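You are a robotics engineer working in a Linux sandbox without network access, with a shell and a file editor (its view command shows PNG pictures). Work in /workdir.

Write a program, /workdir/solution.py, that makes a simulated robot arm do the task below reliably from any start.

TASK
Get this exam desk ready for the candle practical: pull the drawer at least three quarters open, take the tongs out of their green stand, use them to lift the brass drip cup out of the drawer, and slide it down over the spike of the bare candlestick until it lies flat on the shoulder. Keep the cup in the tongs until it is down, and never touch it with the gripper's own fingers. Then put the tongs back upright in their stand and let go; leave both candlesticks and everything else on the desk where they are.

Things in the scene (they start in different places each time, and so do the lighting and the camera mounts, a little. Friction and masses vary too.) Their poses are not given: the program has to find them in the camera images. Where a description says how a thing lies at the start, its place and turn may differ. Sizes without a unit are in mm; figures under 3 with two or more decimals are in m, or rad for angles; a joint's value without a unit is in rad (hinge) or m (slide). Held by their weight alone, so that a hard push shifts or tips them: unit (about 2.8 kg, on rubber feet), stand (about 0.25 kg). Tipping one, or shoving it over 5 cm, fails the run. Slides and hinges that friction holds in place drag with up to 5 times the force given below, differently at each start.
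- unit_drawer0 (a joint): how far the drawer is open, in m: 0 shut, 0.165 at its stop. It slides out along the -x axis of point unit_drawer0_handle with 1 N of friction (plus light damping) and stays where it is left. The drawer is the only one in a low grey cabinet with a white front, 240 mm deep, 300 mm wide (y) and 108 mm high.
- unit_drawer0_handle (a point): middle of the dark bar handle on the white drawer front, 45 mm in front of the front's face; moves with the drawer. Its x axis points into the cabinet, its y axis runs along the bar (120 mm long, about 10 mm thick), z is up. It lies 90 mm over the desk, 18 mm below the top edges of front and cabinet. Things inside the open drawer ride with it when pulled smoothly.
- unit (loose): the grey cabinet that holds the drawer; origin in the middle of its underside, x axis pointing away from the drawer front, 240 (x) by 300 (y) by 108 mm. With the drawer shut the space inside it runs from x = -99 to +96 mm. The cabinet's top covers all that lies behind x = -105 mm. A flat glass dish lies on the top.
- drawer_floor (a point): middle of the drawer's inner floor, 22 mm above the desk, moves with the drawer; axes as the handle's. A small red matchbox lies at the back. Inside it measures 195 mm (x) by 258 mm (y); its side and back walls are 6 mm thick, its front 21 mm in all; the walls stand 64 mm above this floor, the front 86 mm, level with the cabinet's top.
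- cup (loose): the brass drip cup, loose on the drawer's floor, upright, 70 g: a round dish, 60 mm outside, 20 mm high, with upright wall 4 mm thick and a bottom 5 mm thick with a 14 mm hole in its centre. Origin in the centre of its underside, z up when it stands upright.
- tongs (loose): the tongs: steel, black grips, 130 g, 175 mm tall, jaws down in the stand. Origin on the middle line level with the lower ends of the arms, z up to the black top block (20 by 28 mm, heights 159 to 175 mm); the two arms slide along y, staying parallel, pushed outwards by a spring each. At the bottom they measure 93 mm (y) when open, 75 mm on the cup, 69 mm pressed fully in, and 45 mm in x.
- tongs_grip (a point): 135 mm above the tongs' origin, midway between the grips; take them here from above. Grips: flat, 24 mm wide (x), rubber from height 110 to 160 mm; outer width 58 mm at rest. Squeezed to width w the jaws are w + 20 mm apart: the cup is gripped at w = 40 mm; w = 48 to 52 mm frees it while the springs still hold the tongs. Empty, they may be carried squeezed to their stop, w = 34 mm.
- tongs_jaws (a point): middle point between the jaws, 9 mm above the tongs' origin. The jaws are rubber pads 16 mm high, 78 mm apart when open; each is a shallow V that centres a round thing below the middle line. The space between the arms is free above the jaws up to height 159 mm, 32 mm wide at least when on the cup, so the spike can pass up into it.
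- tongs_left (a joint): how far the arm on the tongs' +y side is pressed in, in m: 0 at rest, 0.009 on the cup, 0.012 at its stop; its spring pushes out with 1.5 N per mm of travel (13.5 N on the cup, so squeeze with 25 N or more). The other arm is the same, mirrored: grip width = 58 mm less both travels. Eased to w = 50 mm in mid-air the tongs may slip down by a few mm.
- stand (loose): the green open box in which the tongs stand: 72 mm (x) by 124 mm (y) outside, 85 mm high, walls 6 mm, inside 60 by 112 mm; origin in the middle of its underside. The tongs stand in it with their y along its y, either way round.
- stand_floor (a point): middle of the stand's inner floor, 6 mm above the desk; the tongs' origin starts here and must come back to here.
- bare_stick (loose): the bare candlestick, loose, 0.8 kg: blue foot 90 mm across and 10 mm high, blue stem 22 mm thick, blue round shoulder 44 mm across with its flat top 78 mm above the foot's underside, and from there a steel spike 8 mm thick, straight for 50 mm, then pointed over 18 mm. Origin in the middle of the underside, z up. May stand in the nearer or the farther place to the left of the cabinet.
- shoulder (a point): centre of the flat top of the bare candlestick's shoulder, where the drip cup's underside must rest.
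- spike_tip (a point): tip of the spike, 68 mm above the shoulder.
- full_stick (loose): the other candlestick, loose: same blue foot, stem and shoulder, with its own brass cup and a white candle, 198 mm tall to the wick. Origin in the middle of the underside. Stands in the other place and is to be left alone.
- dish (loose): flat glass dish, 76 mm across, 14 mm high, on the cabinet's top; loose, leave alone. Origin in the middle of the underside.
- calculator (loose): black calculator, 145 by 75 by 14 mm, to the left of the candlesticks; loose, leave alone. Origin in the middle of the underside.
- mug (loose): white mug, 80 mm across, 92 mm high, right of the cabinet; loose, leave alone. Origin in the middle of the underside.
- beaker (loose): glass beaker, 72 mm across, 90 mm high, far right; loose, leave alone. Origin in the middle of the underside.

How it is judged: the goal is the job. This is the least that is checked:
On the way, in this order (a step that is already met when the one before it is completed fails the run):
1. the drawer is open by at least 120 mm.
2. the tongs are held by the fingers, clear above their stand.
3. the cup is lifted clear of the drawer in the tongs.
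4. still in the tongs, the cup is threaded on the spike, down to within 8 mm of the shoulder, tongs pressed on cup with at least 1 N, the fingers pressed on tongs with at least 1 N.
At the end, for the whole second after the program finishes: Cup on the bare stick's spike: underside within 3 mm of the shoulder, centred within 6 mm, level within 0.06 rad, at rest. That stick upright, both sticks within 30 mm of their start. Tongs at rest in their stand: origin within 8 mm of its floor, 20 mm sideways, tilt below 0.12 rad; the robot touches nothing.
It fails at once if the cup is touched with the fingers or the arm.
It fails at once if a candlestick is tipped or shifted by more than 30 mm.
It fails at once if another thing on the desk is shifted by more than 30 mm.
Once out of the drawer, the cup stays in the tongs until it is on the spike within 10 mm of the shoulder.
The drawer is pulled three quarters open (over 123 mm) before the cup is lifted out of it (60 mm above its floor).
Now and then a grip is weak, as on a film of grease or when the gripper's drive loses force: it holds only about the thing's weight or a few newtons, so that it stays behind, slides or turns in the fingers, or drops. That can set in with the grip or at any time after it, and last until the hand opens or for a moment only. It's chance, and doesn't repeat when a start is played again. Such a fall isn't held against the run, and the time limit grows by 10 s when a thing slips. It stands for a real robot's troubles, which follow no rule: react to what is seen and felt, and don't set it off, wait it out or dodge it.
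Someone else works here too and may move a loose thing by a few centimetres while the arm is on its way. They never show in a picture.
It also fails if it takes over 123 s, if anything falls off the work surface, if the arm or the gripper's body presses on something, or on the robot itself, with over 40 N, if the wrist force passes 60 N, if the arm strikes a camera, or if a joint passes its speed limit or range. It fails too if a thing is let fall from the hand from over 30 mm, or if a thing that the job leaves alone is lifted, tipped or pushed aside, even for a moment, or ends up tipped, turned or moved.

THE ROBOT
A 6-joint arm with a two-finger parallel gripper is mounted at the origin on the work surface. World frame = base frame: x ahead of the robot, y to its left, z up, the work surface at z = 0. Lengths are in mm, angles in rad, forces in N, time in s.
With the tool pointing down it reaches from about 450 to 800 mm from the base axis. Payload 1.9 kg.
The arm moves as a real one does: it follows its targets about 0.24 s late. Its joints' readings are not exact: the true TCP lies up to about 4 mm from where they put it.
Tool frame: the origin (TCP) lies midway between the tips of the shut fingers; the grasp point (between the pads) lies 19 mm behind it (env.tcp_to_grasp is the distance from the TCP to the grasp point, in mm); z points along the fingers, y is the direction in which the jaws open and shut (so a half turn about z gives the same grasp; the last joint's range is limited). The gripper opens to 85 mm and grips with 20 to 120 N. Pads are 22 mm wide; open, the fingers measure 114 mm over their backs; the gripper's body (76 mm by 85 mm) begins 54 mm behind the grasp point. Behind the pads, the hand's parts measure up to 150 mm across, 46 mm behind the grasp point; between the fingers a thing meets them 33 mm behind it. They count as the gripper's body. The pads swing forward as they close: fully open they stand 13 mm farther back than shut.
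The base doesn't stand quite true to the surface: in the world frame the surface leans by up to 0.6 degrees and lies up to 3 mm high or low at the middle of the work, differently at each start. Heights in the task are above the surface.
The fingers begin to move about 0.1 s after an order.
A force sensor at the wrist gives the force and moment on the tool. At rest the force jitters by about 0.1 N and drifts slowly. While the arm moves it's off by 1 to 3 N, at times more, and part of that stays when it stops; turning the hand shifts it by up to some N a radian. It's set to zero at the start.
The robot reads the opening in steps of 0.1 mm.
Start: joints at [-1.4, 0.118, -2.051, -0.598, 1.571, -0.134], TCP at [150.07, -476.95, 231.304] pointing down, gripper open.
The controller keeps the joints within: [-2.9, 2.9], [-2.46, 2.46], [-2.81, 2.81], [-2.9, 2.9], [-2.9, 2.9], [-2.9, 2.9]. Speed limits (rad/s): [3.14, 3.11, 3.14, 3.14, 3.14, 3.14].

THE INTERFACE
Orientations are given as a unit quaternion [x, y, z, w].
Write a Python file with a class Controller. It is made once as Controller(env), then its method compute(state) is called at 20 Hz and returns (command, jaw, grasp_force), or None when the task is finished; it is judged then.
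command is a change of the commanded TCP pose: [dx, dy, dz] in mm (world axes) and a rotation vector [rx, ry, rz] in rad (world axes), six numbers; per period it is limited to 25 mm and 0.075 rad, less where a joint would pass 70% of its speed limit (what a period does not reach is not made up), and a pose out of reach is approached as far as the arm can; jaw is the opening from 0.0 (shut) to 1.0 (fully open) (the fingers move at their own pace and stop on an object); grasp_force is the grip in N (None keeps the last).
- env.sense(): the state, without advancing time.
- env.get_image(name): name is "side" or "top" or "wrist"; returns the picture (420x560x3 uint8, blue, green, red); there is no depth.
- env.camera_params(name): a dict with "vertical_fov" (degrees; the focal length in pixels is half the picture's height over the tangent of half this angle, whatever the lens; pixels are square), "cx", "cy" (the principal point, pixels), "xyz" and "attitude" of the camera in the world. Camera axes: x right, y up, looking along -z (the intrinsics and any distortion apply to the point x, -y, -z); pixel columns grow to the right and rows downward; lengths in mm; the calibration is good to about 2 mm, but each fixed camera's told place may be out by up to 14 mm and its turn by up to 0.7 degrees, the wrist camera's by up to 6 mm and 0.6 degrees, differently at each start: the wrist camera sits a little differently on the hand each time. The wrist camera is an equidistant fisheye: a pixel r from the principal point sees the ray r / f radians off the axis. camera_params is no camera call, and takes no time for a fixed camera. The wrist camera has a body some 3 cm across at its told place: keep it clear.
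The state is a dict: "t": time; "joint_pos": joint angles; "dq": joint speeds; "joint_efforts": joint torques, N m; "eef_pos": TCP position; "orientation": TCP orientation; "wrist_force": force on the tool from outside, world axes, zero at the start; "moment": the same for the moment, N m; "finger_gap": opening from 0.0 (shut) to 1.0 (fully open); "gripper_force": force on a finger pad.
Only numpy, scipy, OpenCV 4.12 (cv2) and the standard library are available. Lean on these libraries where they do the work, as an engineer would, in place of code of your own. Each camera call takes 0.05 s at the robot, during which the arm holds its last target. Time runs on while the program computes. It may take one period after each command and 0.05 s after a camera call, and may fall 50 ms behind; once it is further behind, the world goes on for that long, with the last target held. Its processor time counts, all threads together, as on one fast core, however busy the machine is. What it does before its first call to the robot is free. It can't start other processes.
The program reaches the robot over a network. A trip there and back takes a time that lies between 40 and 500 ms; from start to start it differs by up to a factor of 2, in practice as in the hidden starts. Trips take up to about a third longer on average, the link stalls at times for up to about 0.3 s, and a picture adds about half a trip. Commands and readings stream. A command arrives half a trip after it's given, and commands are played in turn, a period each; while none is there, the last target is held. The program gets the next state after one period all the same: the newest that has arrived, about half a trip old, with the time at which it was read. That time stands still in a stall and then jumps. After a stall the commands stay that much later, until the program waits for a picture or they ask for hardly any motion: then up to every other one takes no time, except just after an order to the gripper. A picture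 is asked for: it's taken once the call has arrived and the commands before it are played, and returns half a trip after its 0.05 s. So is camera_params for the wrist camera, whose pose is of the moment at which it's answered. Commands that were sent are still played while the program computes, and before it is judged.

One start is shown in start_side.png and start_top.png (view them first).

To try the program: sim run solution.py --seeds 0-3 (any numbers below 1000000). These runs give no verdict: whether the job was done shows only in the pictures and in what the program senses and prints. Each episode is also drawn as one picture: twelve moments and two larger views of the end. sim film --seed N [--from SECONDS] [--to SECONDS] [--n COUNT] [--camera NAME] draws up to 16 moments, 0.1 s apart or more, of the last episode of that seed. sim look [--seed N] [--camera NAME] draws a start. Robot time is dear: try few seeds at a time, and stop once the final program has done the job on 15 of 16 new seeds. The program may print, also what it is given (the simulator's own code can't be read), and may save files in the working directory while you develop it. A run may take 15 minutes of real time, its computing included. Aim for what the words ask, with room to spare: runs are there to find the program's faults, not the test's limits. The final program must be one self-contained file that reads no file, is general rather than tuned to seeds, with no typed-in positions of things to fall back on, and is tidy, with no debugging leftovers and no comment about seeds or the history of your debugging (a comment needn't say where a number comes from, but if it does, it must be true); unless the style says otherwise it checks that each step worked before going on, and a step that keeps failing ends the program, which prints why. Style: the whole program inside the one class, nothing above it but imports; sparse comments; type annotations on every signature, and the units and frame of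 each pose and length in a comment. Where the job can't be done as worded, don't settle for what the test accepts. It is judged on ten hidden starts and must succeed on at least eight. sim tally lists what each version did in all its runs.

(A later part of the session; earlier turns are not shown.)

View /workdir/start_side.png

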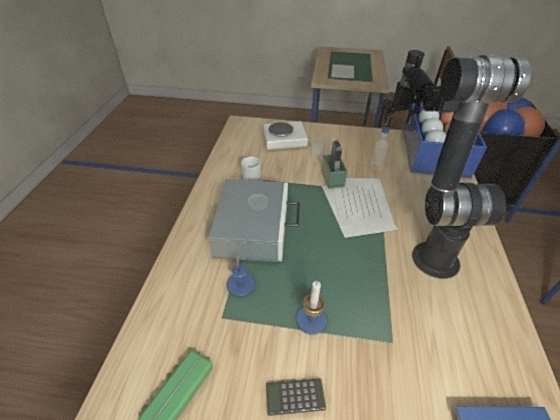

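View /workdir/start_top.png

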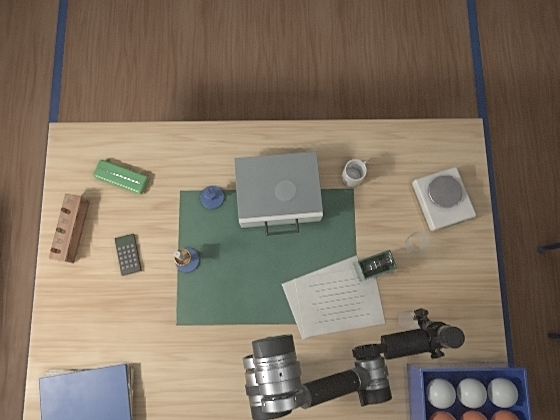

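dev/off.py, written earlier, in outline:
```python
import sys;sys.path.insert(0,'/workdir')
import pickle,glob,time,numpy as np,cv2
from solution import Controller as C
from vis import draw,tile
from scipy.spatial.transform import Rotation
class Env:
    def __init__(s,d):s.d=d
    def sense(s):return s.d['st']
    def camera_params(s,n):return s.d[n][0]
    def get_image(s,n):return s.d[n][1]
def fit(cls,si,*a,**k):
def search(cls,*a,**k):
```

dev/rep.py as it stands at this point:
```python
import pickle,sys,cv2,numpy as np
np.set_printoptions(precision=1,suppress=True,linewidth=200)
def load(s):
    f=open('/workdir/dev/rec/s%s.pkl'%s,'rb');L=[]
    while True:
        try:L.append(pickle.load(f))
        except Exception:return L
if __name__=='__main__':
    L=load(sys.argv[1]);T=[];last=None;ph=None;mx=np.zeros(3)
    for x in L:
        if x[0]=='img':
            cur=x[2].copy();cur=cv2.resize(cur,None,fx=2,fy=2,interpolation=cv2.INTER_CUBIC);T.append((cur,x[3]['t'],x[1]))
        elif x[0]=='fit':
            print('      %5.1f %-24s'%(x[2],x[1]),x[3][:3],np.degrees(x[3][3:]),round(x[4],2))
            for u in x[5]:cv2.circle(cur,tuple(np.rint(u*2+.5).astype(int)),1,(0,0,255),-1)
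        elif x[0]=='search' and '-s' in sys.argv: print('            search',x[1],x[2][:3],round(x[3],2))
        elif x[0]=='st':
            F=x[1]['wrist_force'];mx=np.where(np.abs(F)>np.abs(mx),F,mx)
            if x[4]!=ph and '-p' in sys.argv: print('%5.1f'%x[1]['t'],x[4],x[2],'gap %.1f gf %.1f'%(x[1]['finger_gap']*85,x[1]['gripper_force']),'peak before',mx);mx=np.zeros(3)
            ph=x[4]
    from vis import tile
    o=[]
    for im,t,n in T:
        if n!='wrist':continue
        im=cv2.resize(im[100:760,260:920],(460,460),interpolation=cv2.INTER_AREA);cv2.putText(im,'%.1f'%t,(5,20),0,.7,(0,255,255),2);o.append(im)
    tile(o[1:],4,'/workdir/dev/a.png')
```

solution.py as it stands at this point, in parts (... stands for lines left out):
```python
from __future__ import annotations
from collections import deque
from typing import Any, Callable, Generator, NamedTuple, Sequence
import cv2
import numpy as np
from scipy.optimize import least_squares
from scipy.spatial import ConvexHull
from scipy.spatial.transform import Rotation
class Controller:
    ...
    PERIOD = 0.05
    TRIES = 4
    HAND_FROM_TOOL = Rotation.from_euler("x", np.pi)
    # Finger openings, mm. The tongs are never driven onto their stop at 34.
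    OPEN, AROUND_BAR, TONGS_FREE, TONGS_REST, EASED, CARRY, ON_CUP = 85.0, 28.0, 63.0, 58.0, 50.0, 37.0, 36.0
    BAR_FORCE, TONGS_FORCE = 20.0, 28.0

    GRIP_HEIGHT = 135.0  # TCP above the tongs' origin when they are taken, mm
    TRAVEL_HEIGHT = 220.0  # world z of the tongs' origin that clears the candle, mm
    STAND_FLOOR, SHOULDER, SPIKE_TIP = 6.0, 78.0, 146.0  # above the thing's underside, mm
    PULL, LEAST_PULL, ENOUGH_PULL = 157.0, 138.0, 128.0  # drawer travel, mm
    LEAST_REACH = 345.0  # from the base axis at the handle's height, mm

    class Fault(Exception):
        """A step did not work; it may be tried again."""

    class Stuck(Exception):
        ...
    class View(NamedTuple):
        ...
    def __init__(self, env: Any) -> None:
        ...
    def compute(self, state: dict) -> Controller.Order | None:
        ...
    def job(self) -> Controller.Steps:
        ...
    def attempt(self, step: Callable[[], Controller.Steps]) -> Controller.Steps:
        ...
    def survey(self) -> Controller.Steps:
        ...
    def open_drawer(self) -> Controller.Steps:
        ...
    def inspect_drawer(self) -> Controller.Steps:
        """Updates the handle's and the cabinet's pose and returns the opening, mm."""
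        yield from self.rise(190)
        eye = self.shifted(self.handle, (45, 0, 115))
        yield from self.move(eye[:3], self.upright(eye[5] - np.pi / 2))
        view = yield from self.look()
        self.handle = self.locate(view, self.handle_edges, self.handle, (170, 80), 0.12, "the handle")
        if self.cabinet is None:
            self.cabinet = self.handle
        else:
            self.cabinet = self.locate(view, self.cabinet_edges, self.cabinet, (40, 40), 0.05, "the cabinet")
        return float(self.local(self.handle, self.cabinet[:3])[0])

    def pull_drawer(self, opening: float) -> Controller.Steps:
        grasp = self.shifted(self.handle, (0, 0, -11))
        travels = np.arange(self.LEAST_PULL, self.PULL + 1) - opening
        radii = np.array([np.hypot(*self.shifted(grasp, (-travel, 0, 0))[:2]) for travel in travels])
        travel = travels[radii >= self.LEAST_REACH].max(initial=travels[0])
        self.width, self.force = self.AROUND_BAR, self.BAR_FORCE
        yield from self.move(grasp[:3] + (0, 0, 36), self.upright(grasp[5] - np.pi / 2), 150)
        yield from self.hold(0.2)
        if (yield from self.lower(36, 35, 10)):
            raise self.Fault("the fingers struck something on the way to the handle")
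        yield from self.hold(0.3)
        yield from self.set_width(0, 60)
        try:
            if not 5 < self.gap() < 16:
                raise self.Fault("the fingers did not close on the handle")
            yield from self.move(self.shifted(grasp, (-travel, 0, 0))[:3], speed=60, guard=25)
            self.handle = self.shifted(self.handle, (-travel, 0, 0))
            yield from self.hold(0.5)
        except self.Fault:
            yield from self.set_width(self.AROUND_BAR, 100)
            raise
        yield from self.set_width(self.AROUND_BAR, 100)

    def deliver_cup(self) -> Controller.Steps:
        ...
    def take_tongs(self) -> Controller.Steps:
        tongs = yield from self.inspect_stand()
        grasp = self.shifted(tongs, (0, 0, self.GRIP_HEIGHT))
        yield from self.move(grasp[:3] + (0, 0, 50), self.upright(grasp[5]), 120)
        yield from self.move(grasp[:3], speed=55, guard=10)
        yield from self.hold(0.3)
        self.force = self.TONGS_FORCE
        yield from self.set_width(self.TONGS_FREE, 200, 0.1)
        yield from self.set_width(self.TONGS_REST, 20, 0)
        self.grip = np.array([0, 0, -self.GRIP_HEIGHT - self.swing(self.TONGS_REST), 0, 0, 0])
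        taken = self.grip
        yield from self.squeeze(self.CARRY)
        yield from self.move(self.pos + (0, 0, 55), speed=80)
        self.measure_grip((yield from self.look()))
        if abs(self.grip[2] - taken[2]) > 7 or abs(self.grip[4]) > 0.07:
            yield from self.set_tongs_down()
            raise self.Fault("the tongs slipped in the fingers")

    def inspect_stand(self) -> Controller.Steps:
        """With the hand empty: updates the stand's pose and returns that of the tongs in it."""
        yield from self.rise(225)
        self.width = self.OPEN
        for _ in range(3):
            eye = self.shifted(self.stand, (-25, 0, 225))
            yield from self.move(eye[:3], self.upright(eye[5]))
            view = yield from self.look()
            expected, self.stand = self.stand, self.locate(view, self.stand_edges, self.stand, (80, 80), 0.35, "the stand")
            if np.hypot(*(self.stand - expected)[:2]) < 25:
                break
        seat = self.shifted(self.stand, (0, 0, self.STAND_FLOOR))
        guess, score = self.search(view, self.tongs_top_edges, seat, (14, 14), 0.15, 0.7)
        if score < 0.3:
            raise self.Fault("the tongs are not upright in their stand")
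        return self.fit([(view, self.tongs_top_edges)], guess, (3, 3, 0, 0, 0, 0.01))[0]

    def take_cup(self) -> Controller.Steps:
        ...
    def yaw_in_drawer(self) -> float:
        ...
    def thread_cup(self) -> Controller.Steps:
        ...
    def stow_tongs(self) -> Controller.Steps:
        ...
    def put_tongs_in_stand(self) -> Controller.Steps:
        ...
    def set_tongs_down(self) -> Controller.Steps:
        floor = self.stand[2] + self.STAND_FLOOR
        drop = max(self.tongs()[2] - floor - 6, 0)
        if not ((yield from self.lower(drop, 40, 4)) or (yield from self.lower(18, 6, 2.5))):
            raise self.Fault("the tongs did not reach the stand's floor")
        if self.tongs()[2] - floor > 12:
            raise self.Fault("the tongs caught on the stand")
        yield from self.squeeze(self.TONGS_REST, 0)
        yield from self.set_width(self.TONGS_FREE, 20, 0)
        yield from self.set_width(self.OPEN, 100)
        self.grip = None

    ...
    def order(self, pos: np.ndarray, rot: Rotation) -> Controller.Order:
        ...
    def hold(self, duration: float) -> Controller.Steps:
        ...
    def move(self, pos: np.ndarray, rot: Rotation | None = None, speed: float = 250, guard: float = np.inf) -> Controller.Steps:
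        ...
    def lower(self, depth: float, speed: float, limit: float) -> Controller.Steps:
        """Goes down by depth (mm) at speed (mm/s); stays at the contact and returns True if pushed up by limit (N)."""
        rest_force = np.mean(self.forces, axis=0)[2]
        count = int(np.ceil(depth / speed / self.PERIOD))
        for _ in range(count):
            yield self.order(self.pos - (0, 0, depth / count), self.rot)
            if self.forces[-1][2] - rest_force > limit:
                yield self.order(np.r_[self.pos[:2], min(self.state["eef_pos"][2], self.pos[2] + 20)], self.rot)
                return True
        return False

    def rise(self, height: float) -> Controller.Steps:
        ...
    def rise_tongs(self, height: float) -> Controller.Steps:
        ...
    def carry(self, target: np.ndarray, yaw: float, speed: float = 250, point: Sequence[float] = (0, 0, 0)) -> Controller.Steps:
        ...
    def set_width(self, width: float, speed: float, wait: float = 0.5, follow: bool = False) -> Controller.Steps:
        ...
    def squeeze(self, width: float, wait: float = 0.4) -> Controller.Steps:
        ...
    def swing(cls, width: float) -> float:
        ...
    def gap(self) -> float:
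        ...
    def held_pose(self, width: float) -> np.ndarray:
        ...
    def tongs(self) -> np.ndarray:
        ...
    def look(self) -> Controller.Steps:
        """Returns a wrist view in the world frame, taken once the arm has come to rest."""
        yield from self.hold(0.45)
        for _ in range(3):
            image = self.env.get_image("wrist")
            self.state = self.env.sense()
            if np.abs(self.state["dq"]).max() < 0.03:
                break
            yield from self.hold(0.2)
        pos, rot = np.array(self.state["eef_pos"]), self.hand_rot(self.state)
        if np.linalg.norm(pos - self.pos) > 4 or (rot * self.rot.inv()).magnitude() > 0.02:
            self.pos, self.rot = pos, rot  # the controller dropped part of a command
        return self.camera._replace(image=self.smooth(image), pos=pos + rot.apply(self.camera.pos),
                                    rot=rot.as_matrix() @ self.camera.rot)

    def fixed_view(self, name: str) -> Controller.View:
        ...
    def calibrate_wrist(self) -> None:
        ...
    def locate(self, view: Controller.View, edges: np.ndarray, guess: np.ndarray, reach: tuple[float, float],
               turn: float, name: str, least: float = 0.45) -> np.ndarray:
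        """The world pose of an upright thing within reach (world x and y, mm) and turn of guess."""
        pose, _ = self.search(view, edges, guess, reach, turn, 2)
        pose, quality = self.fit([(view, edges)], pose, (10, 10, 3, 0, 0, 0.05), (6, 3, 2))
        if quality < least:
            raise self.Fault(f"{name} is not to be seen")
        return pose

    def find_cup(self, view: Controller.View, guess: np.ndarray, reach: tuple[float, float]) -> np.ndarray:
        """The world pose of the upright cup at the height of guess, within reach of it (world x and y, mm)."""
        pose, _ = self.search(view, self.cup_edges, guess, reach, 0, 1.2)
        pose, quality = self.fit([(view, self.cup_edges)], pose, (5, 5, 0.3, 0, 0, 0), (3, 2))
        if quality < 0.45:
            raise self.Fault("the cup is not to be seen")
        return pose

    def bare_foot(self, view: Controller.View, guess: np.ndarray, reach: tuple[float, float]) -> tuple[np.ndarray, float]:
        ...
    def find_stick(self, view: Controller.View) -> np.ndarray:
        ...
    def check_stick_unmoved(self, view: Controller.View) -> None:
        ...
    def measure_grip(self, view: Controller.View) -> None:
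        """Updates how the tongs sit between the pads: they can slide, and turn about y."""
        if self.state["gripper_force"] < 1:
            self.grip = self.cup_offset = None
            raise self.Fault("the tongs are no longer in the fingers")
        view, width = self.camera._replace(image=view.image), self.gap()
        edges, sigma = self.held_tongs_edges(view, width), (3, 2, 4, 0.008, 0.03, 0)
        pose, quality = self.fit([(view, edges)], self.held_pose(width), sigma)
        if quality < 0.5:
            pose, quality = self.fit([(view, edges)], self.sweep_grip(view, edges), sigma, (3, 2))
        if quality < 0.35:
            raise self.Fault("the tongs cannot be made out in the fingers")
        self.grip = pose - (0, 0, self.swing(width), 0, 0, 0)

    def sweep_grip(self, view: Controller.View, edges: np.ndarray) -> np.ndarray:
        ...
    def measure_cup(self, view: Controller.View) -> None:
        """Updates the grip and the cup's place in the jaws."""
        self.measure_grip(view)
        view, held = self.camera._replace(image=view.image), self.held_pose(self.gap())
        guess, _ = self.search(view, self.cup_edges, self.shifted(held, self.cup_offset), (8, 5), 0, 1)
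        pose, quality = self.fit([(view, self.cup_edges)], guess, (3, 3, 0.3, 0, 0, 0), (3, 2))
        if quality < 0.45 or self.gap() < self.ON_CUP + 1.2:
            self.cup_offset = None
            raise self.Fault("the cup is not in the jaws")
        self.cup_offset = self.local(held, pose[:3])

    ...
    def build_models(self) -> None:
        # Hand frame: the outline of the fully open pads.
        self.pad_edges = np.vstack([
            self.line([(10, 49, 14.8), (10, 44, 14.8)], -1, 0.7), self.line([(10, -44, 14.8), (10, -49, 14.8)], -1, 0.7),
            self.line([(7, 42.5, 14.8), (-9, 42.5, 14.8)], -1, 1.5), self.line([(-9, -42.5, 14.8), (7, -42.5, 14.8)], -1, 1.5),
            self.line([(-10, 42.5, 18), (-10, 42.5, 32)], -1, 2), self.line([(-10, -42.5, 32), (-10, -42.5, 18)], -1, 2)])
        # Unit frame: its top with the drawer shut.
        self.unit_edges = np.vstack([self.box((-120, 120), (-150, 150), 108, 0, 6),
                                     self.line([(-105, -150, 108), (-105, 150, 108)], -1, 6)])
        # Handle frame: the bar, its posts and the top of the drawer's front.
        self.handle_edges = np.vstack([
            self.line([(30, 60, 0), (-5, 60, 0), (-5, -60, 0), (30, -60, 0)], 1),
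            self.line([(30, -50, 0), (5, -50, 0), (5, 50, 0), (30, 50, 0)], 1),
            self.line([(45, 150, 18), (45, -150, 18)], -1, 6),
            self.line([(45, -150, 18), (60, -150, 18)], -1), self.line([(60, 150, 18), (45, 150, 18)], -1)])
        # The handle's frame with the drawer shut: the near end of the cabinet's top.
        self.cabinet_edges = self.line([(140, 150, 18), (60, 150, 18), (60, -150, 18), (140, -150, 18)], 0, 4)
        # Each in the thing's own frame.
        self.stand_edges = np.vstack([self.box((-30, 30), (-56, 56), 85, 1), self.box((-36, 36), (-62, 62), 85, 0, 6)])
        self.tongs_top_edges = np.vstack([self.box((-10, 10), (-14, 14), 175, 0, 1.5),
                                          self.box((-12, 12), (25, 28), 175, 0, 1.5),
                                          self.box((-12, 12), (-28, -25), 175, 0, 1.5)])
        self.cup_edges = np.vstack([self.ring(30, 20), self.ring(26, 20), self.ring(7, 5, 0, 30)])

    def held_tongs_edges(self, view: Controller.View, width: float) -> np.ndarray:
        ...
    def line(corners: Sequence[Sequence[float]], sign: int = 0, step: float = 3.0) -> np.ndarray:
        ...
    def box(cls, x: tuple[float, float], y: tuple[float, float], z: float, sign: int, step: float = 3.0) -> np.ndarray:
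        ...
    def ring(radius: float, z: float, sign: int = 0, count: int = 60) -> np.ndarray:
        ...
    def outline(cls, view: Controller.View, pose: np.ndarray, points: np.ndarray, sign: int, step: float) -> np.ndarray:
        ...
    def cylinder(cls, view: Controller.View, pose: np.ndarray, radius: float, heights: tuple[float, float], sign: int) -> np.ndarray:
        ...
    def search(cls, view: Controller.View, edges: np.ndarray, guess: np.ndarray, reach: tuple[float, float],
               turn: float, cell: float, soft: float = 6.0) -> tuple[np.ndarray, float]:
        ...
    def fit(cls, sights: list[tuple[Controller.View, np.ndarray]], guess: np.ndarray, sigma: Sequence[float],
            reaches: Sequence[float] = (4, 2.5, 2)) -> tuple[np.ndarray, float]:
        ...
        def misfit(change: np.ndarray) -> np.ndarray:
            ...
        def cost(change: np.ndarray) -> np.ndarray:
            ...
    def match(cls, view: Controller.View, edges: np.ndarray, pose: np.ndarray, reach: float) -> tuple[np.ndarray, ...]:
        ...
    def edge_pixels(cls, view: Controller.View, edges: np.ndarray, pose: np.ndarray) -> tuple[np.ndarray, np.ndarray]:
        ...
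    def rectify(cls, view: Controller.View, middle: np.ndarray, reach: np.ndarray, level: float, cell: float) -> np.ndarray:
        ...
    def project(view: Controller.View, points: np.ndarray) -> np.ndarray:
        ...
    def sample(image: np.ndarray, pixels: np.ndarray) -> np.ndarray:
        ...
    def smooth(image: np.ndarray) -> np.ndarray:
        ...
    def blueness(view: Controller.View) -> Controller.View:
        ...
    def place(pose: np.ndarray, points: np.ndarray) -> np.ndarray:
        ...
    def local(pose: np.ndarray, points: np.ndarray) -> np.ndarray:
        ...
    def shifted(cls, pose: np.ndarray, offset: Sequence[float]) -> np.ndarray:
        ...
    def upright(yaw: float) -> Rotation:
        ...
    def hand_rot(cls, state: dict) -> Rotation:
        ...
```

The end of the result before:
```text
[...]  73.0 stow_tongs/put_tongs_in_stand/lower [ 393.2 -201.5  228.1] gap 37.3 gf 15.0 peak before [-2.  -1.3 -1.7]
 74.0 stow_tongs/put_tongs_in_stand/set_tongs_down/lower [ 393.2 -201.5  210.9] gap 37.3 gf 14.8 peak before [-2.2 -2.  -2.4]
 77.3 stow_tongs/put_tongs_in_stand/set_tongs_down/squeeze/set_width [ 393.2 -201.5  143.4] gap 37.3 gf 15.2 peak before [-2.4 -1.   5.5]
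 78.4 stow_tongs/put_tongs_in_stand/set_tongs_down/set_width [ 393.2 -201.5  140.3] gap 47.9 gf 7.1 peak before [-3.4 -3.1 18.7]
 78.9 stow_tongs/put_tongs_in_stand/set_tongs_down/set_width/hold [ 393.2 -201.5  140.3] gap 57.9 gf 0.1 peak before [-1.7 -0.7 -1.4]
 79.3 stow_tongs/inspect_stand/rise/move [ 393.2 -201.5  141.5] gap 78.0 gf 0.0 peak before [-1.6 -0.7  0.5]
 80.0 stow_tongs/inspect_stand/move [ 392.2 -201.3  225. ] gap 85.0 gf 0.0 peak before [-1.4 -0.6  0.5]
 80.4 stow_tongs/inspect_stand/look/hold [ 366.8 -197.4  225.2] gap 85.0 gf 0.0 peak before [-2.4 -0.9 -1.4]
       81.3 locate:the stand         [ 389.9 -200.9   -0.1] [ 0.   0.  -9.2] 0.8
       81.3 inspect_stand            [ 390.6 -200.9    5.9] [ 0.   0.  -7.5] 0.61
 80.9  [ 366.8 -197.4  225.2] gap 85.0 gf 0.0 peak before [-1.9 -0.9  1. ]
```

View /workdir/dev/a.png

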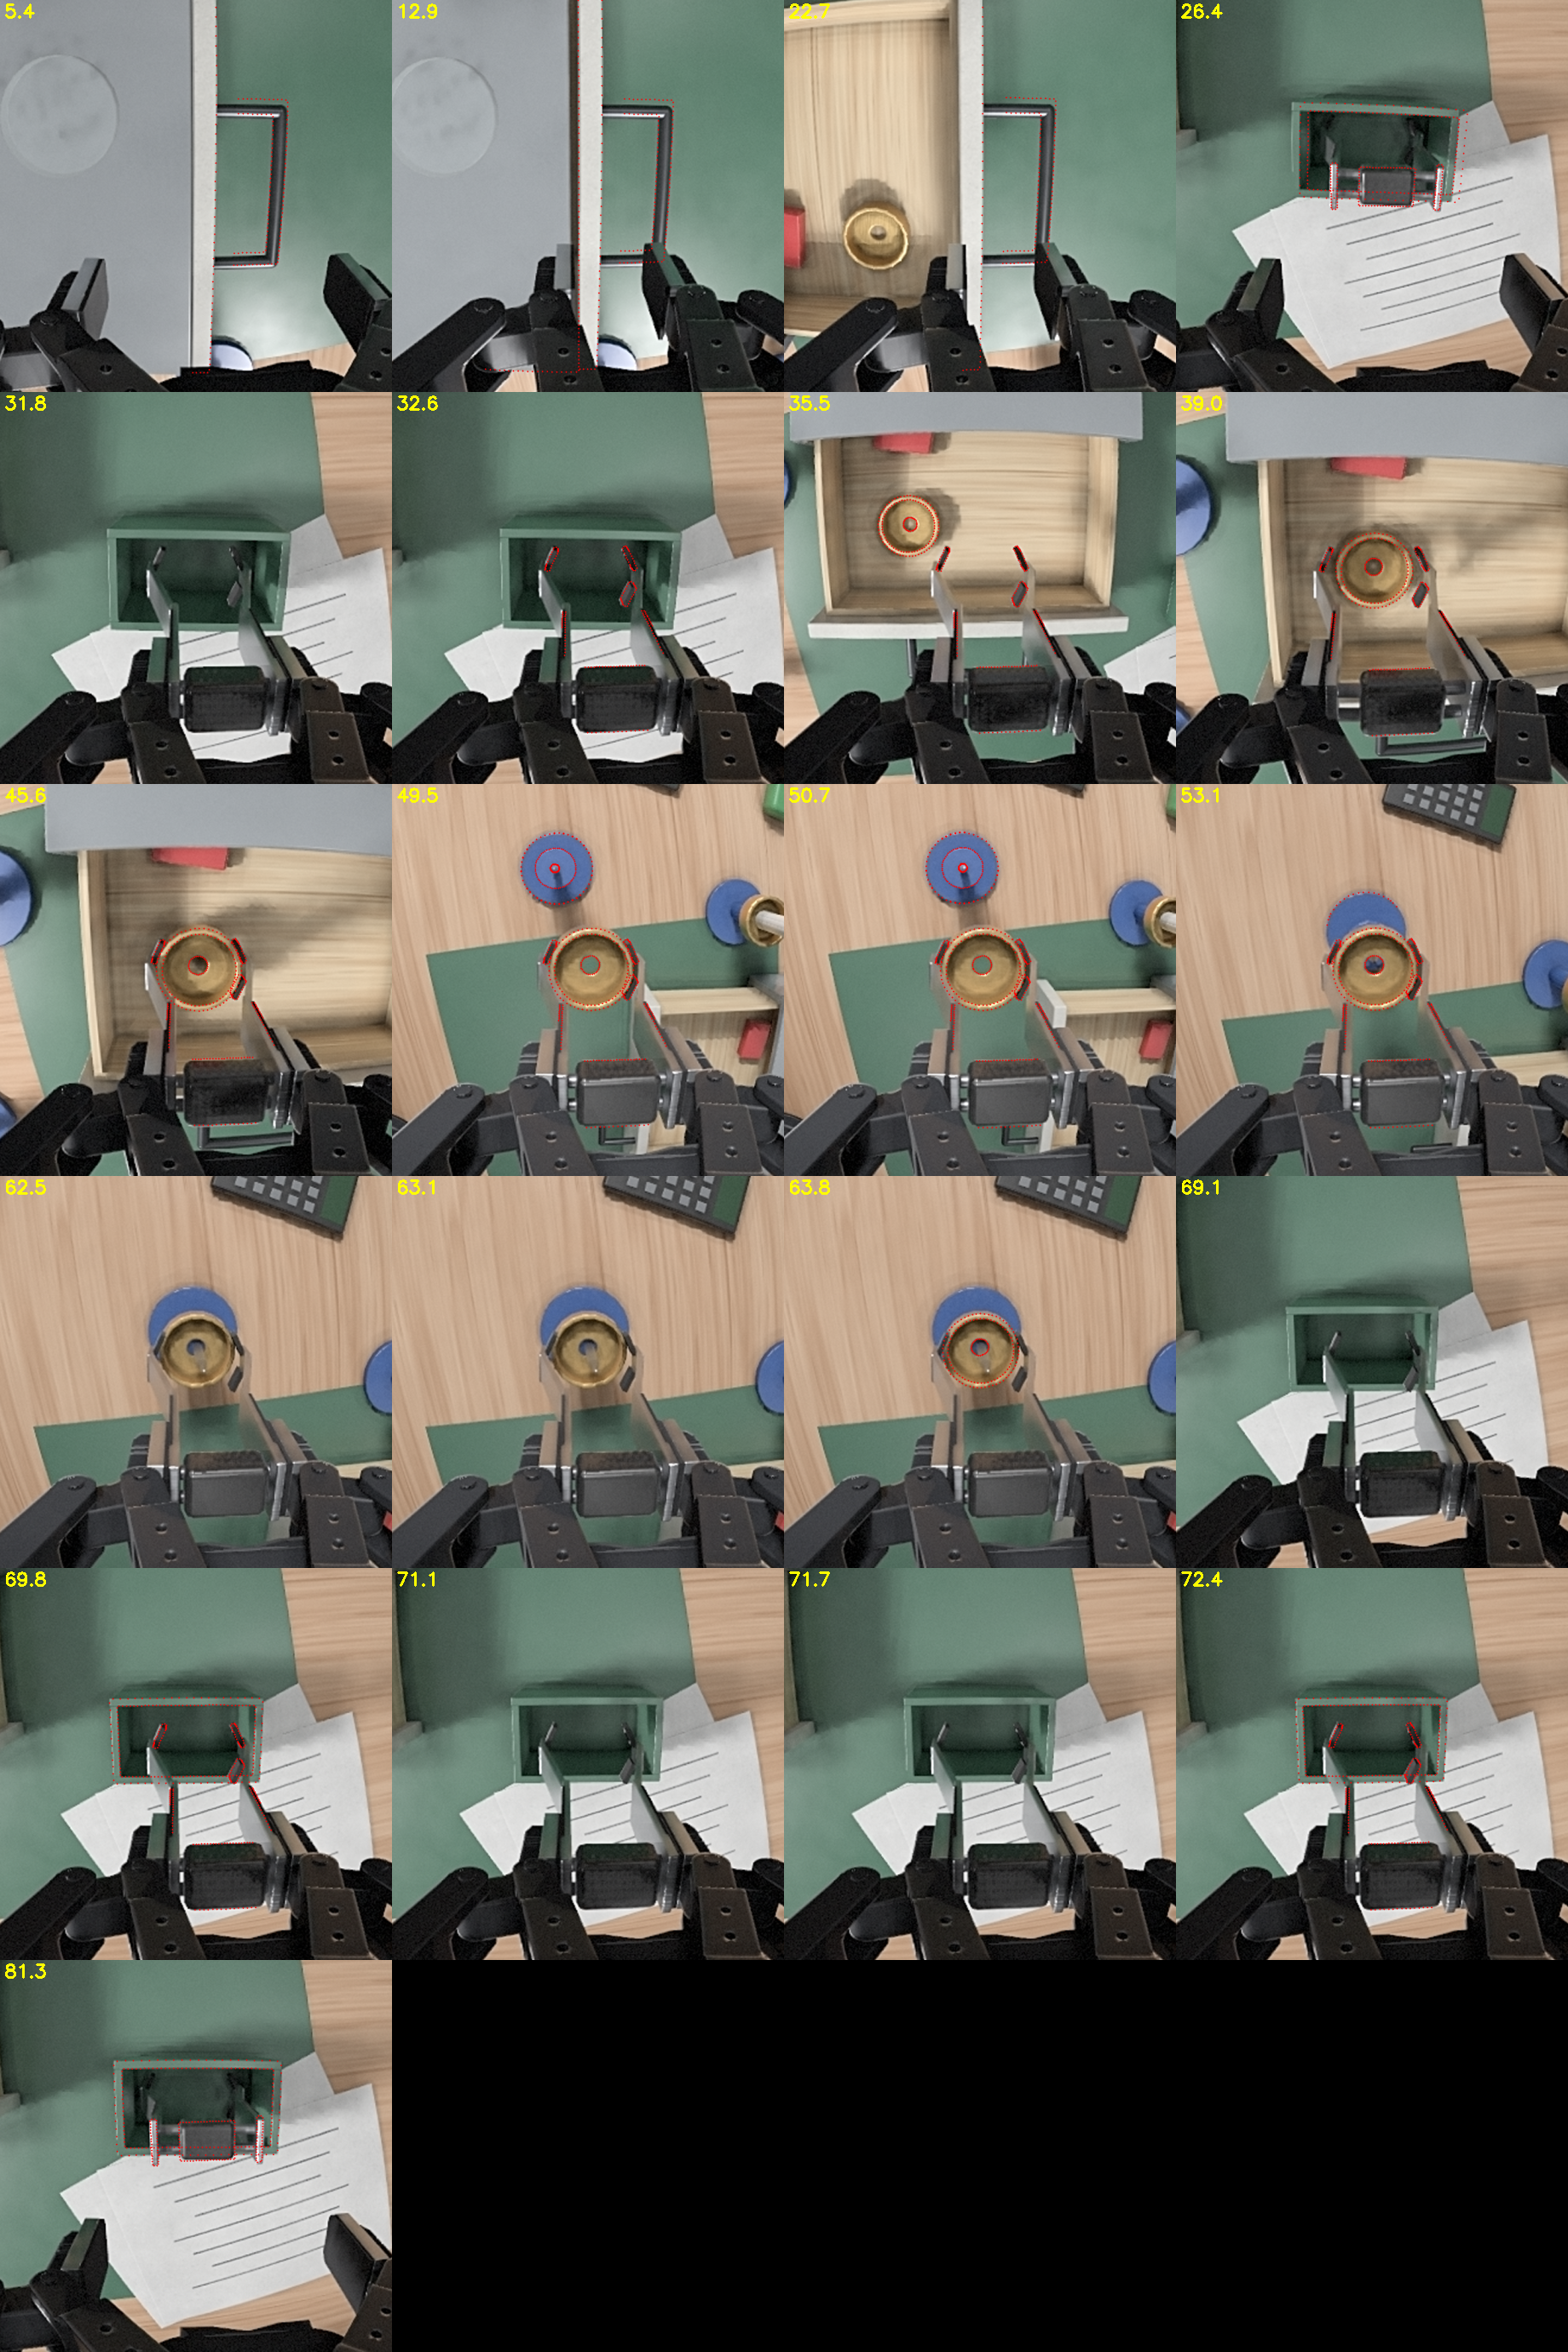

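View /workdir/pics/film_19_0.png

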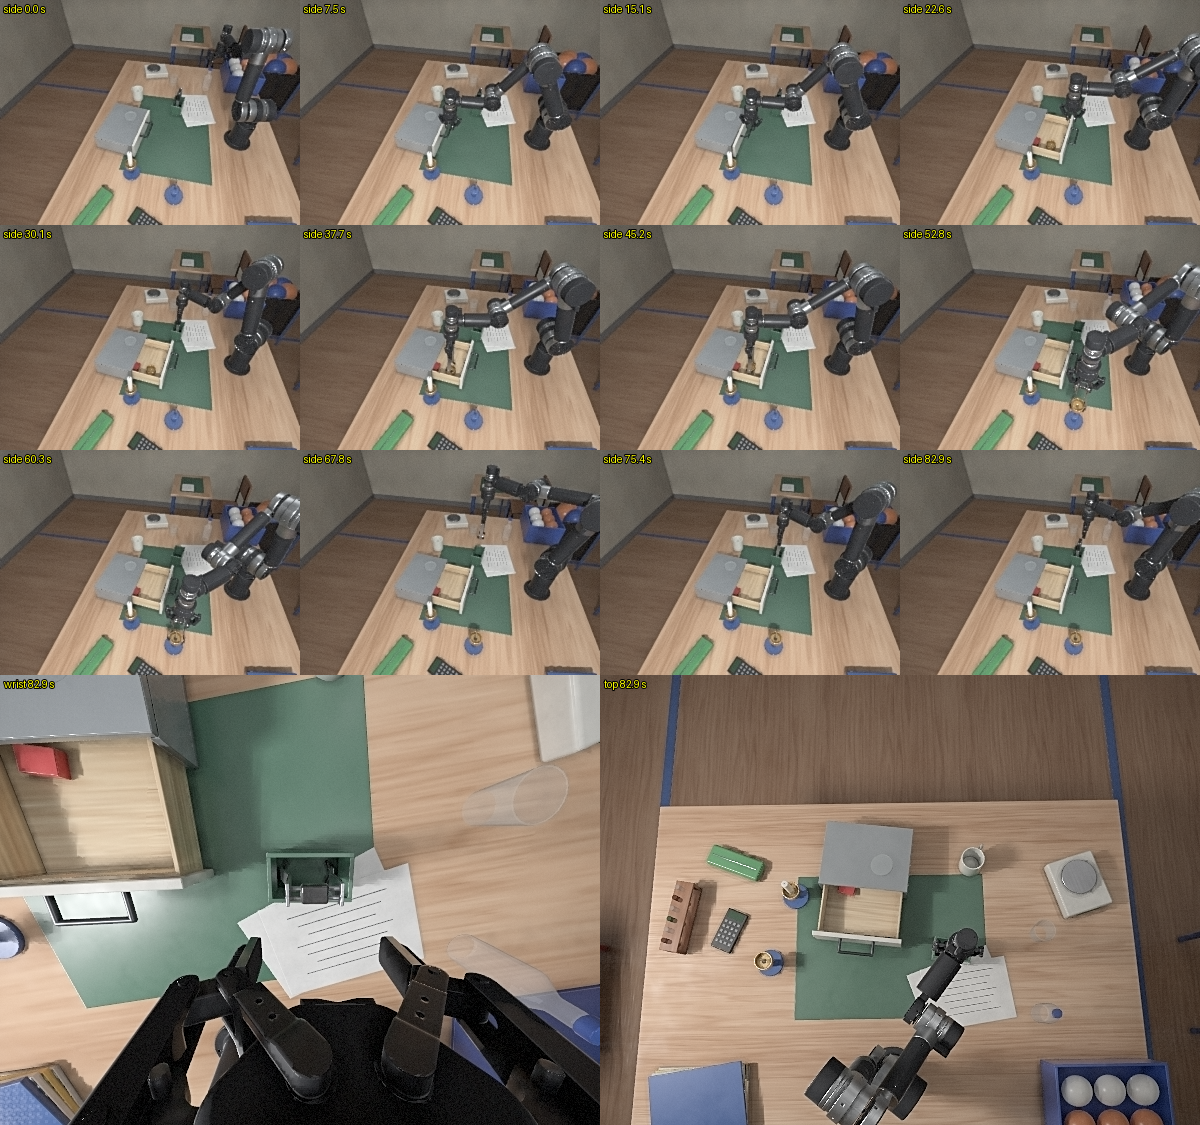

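```bash
cd /workdir; python3 - <<'E'
s=open('solution.py').read()
def rep(a,b):
    global s
    assert a in s,a
    s=s.replace(a,b)
rep("""        yield from self.rise(190)
        eye = self.shifted(self.handle, (45, 0, 115))
        yield from self.move(eye[:3], self.upright(eye[5] - np.pi / 2))
""","""        yield from self.rise(150)
        self.width = self.OPEN
        eye = self.shifted(self.handle, (-5, 0, 125) if self.cabinet is None else (65, 0, 165))
        yield from self.move(eye[:3], self.upright(eye[5]))
""")
rep("""        grasp = self.shifted(self.handle, (0, 0, -11))
""","""        # A little short of the bar, so that closing draws the drawer out and does not ram it.
        grasp = self.shifted(self.handle, (-3, 0, -11))
""")
rep("PULL, LEAST_PULL, ENOUGH_PULL = 157.0, 138.0, 128.0","PULL, LEAST_PULL, ENOUGH_PULL = 153.0, 135.0, 128.0")
rep("""            self.line([(30, 60, 0), (-5, 60, 0), (-5, -60, 0), (30, -60, 0)], 1),
            self.line([(30, -50, 0), (5, -50, 0), (5, 50, 0), (30, 50, 0)], 1),
            self.line([(45, 150, 18), (45, -150, 18)], -1, 6),
            self.line([(45, -150, 18), (60, -150, 18)], -1), self.line([(60, 150, 18), (45, 150, 18)], -1)])
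""","""            self.line([(25, 60, 0), (-5, 60, 0), (-5, -60, 0), (25, -60, 0)], 1, 8),
            self.line([(25, -50, 0), (5, -50, 0), (5, 50, 0), (25, 50, 0)], 1, 8),
            self.line([(45, 150, 18), (45, -150, 18)], -1, 5), self.line([(60, -150, 18), (60, 150, 18)], -1, 10),
            self.line([(47, -150, 18), (58, -150, 18)], -1, 0.7), self.line([(58, 150, 18), (47, 150, 18)], -1, 0.7)])
""")
rep("""        pose, quality = self.fit([(view, edges)], pose, (10, 10, 3, 0, 0, 0.05), (6, 3, 2))
""","""        pose, _ = self.search(view, edges, pose, (9, 9), min(turn, 0.04), 1, 3)
        pose, quality = self.fit([(view, edges)], pose, (10, 10, 3, 0, 0, 0.05))
""")
rep("""        guess, score = self.search(view, self.tongs_top_edges, seat, (14, 14), 0.15, 0.7)""","""        guess, score = self.search(view, self.tongs_top_edges, seat, (14, 14), 0, 0.7)""")
rep("(3, 3, 0, 0, 0, 0.01))[0]","(3, 3, 0, 0, 0, 0))[0]")
rep("""if np.abs(self.state["dq"]).max() < 0.03:""","""if np.abs(self.state["dq"]).max() < 0.03 or np.linalg.norm(self.state["eef_pos"] - self.pos) < 1.5:""")
rep("""                yield self.order(np.r_[self.pos[:2], min(self.state["eef_pos"][2], self.pos[2] + 20)], self.rot)
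""","""                yield self.order(np.r_[self.pos[:2], min(self.state["eef_pos"][2] + 0.3, self.pos[2] + 20)], self.rot)
""")
rep("""        yield from self.squeeze(self.TONGS_REST, 0)
""","""        yield from self.hold(0.3)
        yield from self.squeeze(self.TONGS_REST, 0)
""")
rep("""        view, width = self.camera._replace(image=view.image), self.gap()
""","""        view, width = self.camera._replace(image=view.image), self.gap()
        if self.state["gripper_force"] > 22:
            width += 0.9  # the fingers flex under the full grip
""")
rep("""        pose, quality = self.fit([(view, self.cup_edges)], guess, (3, 3, 0.3, 0, 0, 0), (3, 2))""","""        pose, quality = self.fit([(view, self.cup_edges)], guess, (3, 3, 0, 0, 0, 0), (3, 2))""")
rep("(5, 5, 0.3, 0, 0, 0), (3, 2))","(5, 5, 0, 0, 0, 0), (3, 2))")
open('solution.py','w').write(s)
E
cat > dev/off2.py <<'E'
from off import *
from rep import load
def mkc(seed):
    L=load(seed);I=[x for x in L if x[0]=='img']
    d=dict(D[0]);d['wrist']=(D[0]['wrist'][0],I[0][2]);c=C(Env(d));c.calibrate_wrist();return c,I
def view(c,im,st):
    c.state=st;r=c.hand_rot(st)
    return c.camera._replace(image=c.smooth(im),pos=st['eef_pos']+r.apply(c.camera.pos),rot=r.as_matrix()@c.camera.rot)
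def at(c,I,t):
    x=min(I,key=lambda x:abs(x[3]['t']-t));return view(c,x[2],x[3])
if __name__=='__main__':
    c,I=mkc(0)
    for x in I: print(round(x[3]['t'],1),np.abs(x[3]['dq']).max().round(3),end=' | ')
    for t in (26.4,69.8,81.3): c.locate(at(c,I,t),c.stand_edges,np.array([398,-204,0,0,0,-.11]),(80,80),.35,'')
    for t in (5.4,22.7): c.locate(at(c,I,t),c.handle_edges,np.array([500,90,90,0,0,-.11]),(170,80),.12,'')
    for f,n in (('a','h0'),('b','cal1')):
        _,im,st=[p for p in pickle.load(open(f'dev/d1/{f}.pkl','rb'))[1] if p[0]==n][0]
        c.locate(view(c,im,st),c.handle_edges,np.array([500,90,90,0,0,-.11]),(170,80),.12,'')
    c,I=mkc(1)
    c.locate(at(c,I,5.2),c.handle_edges,np.array([500,120,90,0,0,.12]),(170,80),.12,'')
E
python3 dev/off2.py
```

```text
   search [-3.5 -1.4  0. ] 0.0 0.87 0.01
   fit [-3.3 -1.3  1.3] [0.  0.  0.5] 1.0
0.7 0.002 | 1.1 0.002 | 5.4 0.005 | 12.9 0.014 | 22.7 0.004 | 26.4 0.022 | 31.8 0.054 | 32.6 0.003 | 35.5 0.009 | 39.0 0.002 | 45.6 0.006 | 49.5 0.004 | 50.7 0.004 | 53.1 0.008 | 62.5 0.089 | 63.1 0.032 | 63.8 0.049 | 69.1 0.09 | 69.8 0.013 | 71.1 0.093 | 71.7 0.039 | 72.4 0.019 | 81.3 0.015 |    search [ 390. -206.    0.] -9.2 0.68 0.06
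   search [ 391. -202.    0.] -9.2 0.75 0.02
   fit [ 391.7 -202.1    0.2] [ 0.  0. -9.] 0.84
   search [ 392. -200.    0.] -9.2 0.78 0.06
   search [ 392. -201.    0.] -9.2 0.85 0.02
   fit [ 391.5 -201.2    0. ] [ 0.   0.  -9.1] 0.9
   search [ 390. -200.    0.] -9.2 0.74 0.06
   search [ 390. -200.    0.] -9.2 0.79 0.02
   fit [ 389.9 -200.9   -0. ] [ 0.   0.  -9.2] 0.81
   search [538.  98.  90.] -7.7 0.75 0.1
   search [539.  98.  90.] -7.1 0.79 0.12
   fit [539.2  96.3  89.2] [ 0.   0.  -6.8] 0.8
   search [376.  72.  90.] -6.3 0.47 0.1
   search [376.  70.  90.] -6.9 0.57 0.12
   fit [375.8  70.3  92.4] [ 0.  0. -7.] 0.58
   search [538. 102.  90.] -6.3 0.86 0.1
   search [539. 103.  90.] -6.9 0.92 0.12
   fit [539.2 103.4  87.3] [ 0.  0. -7.] 0.71
   search [538. 100.  90.] -6.3 0.78 0.1
   search [538. 102.  90.] -6.9 0.91 0.12
   fit [538.7 101.5  88.1] [ 0.   0.  -6.8] 0.7
   search [-2.8  4.2  0. ] 0.0 0.91 0.01
   fit [-2.4  4.5  0.7] [0.  0.  0.1] 0.96
   search [508. 114.  90.] 6.9 0.57 0.1
   search [510. 114.  90.] 6.3 0.65 0.12
   fit [510.1 115.4  89.8] [0.  0.  6.2] 0.67
```

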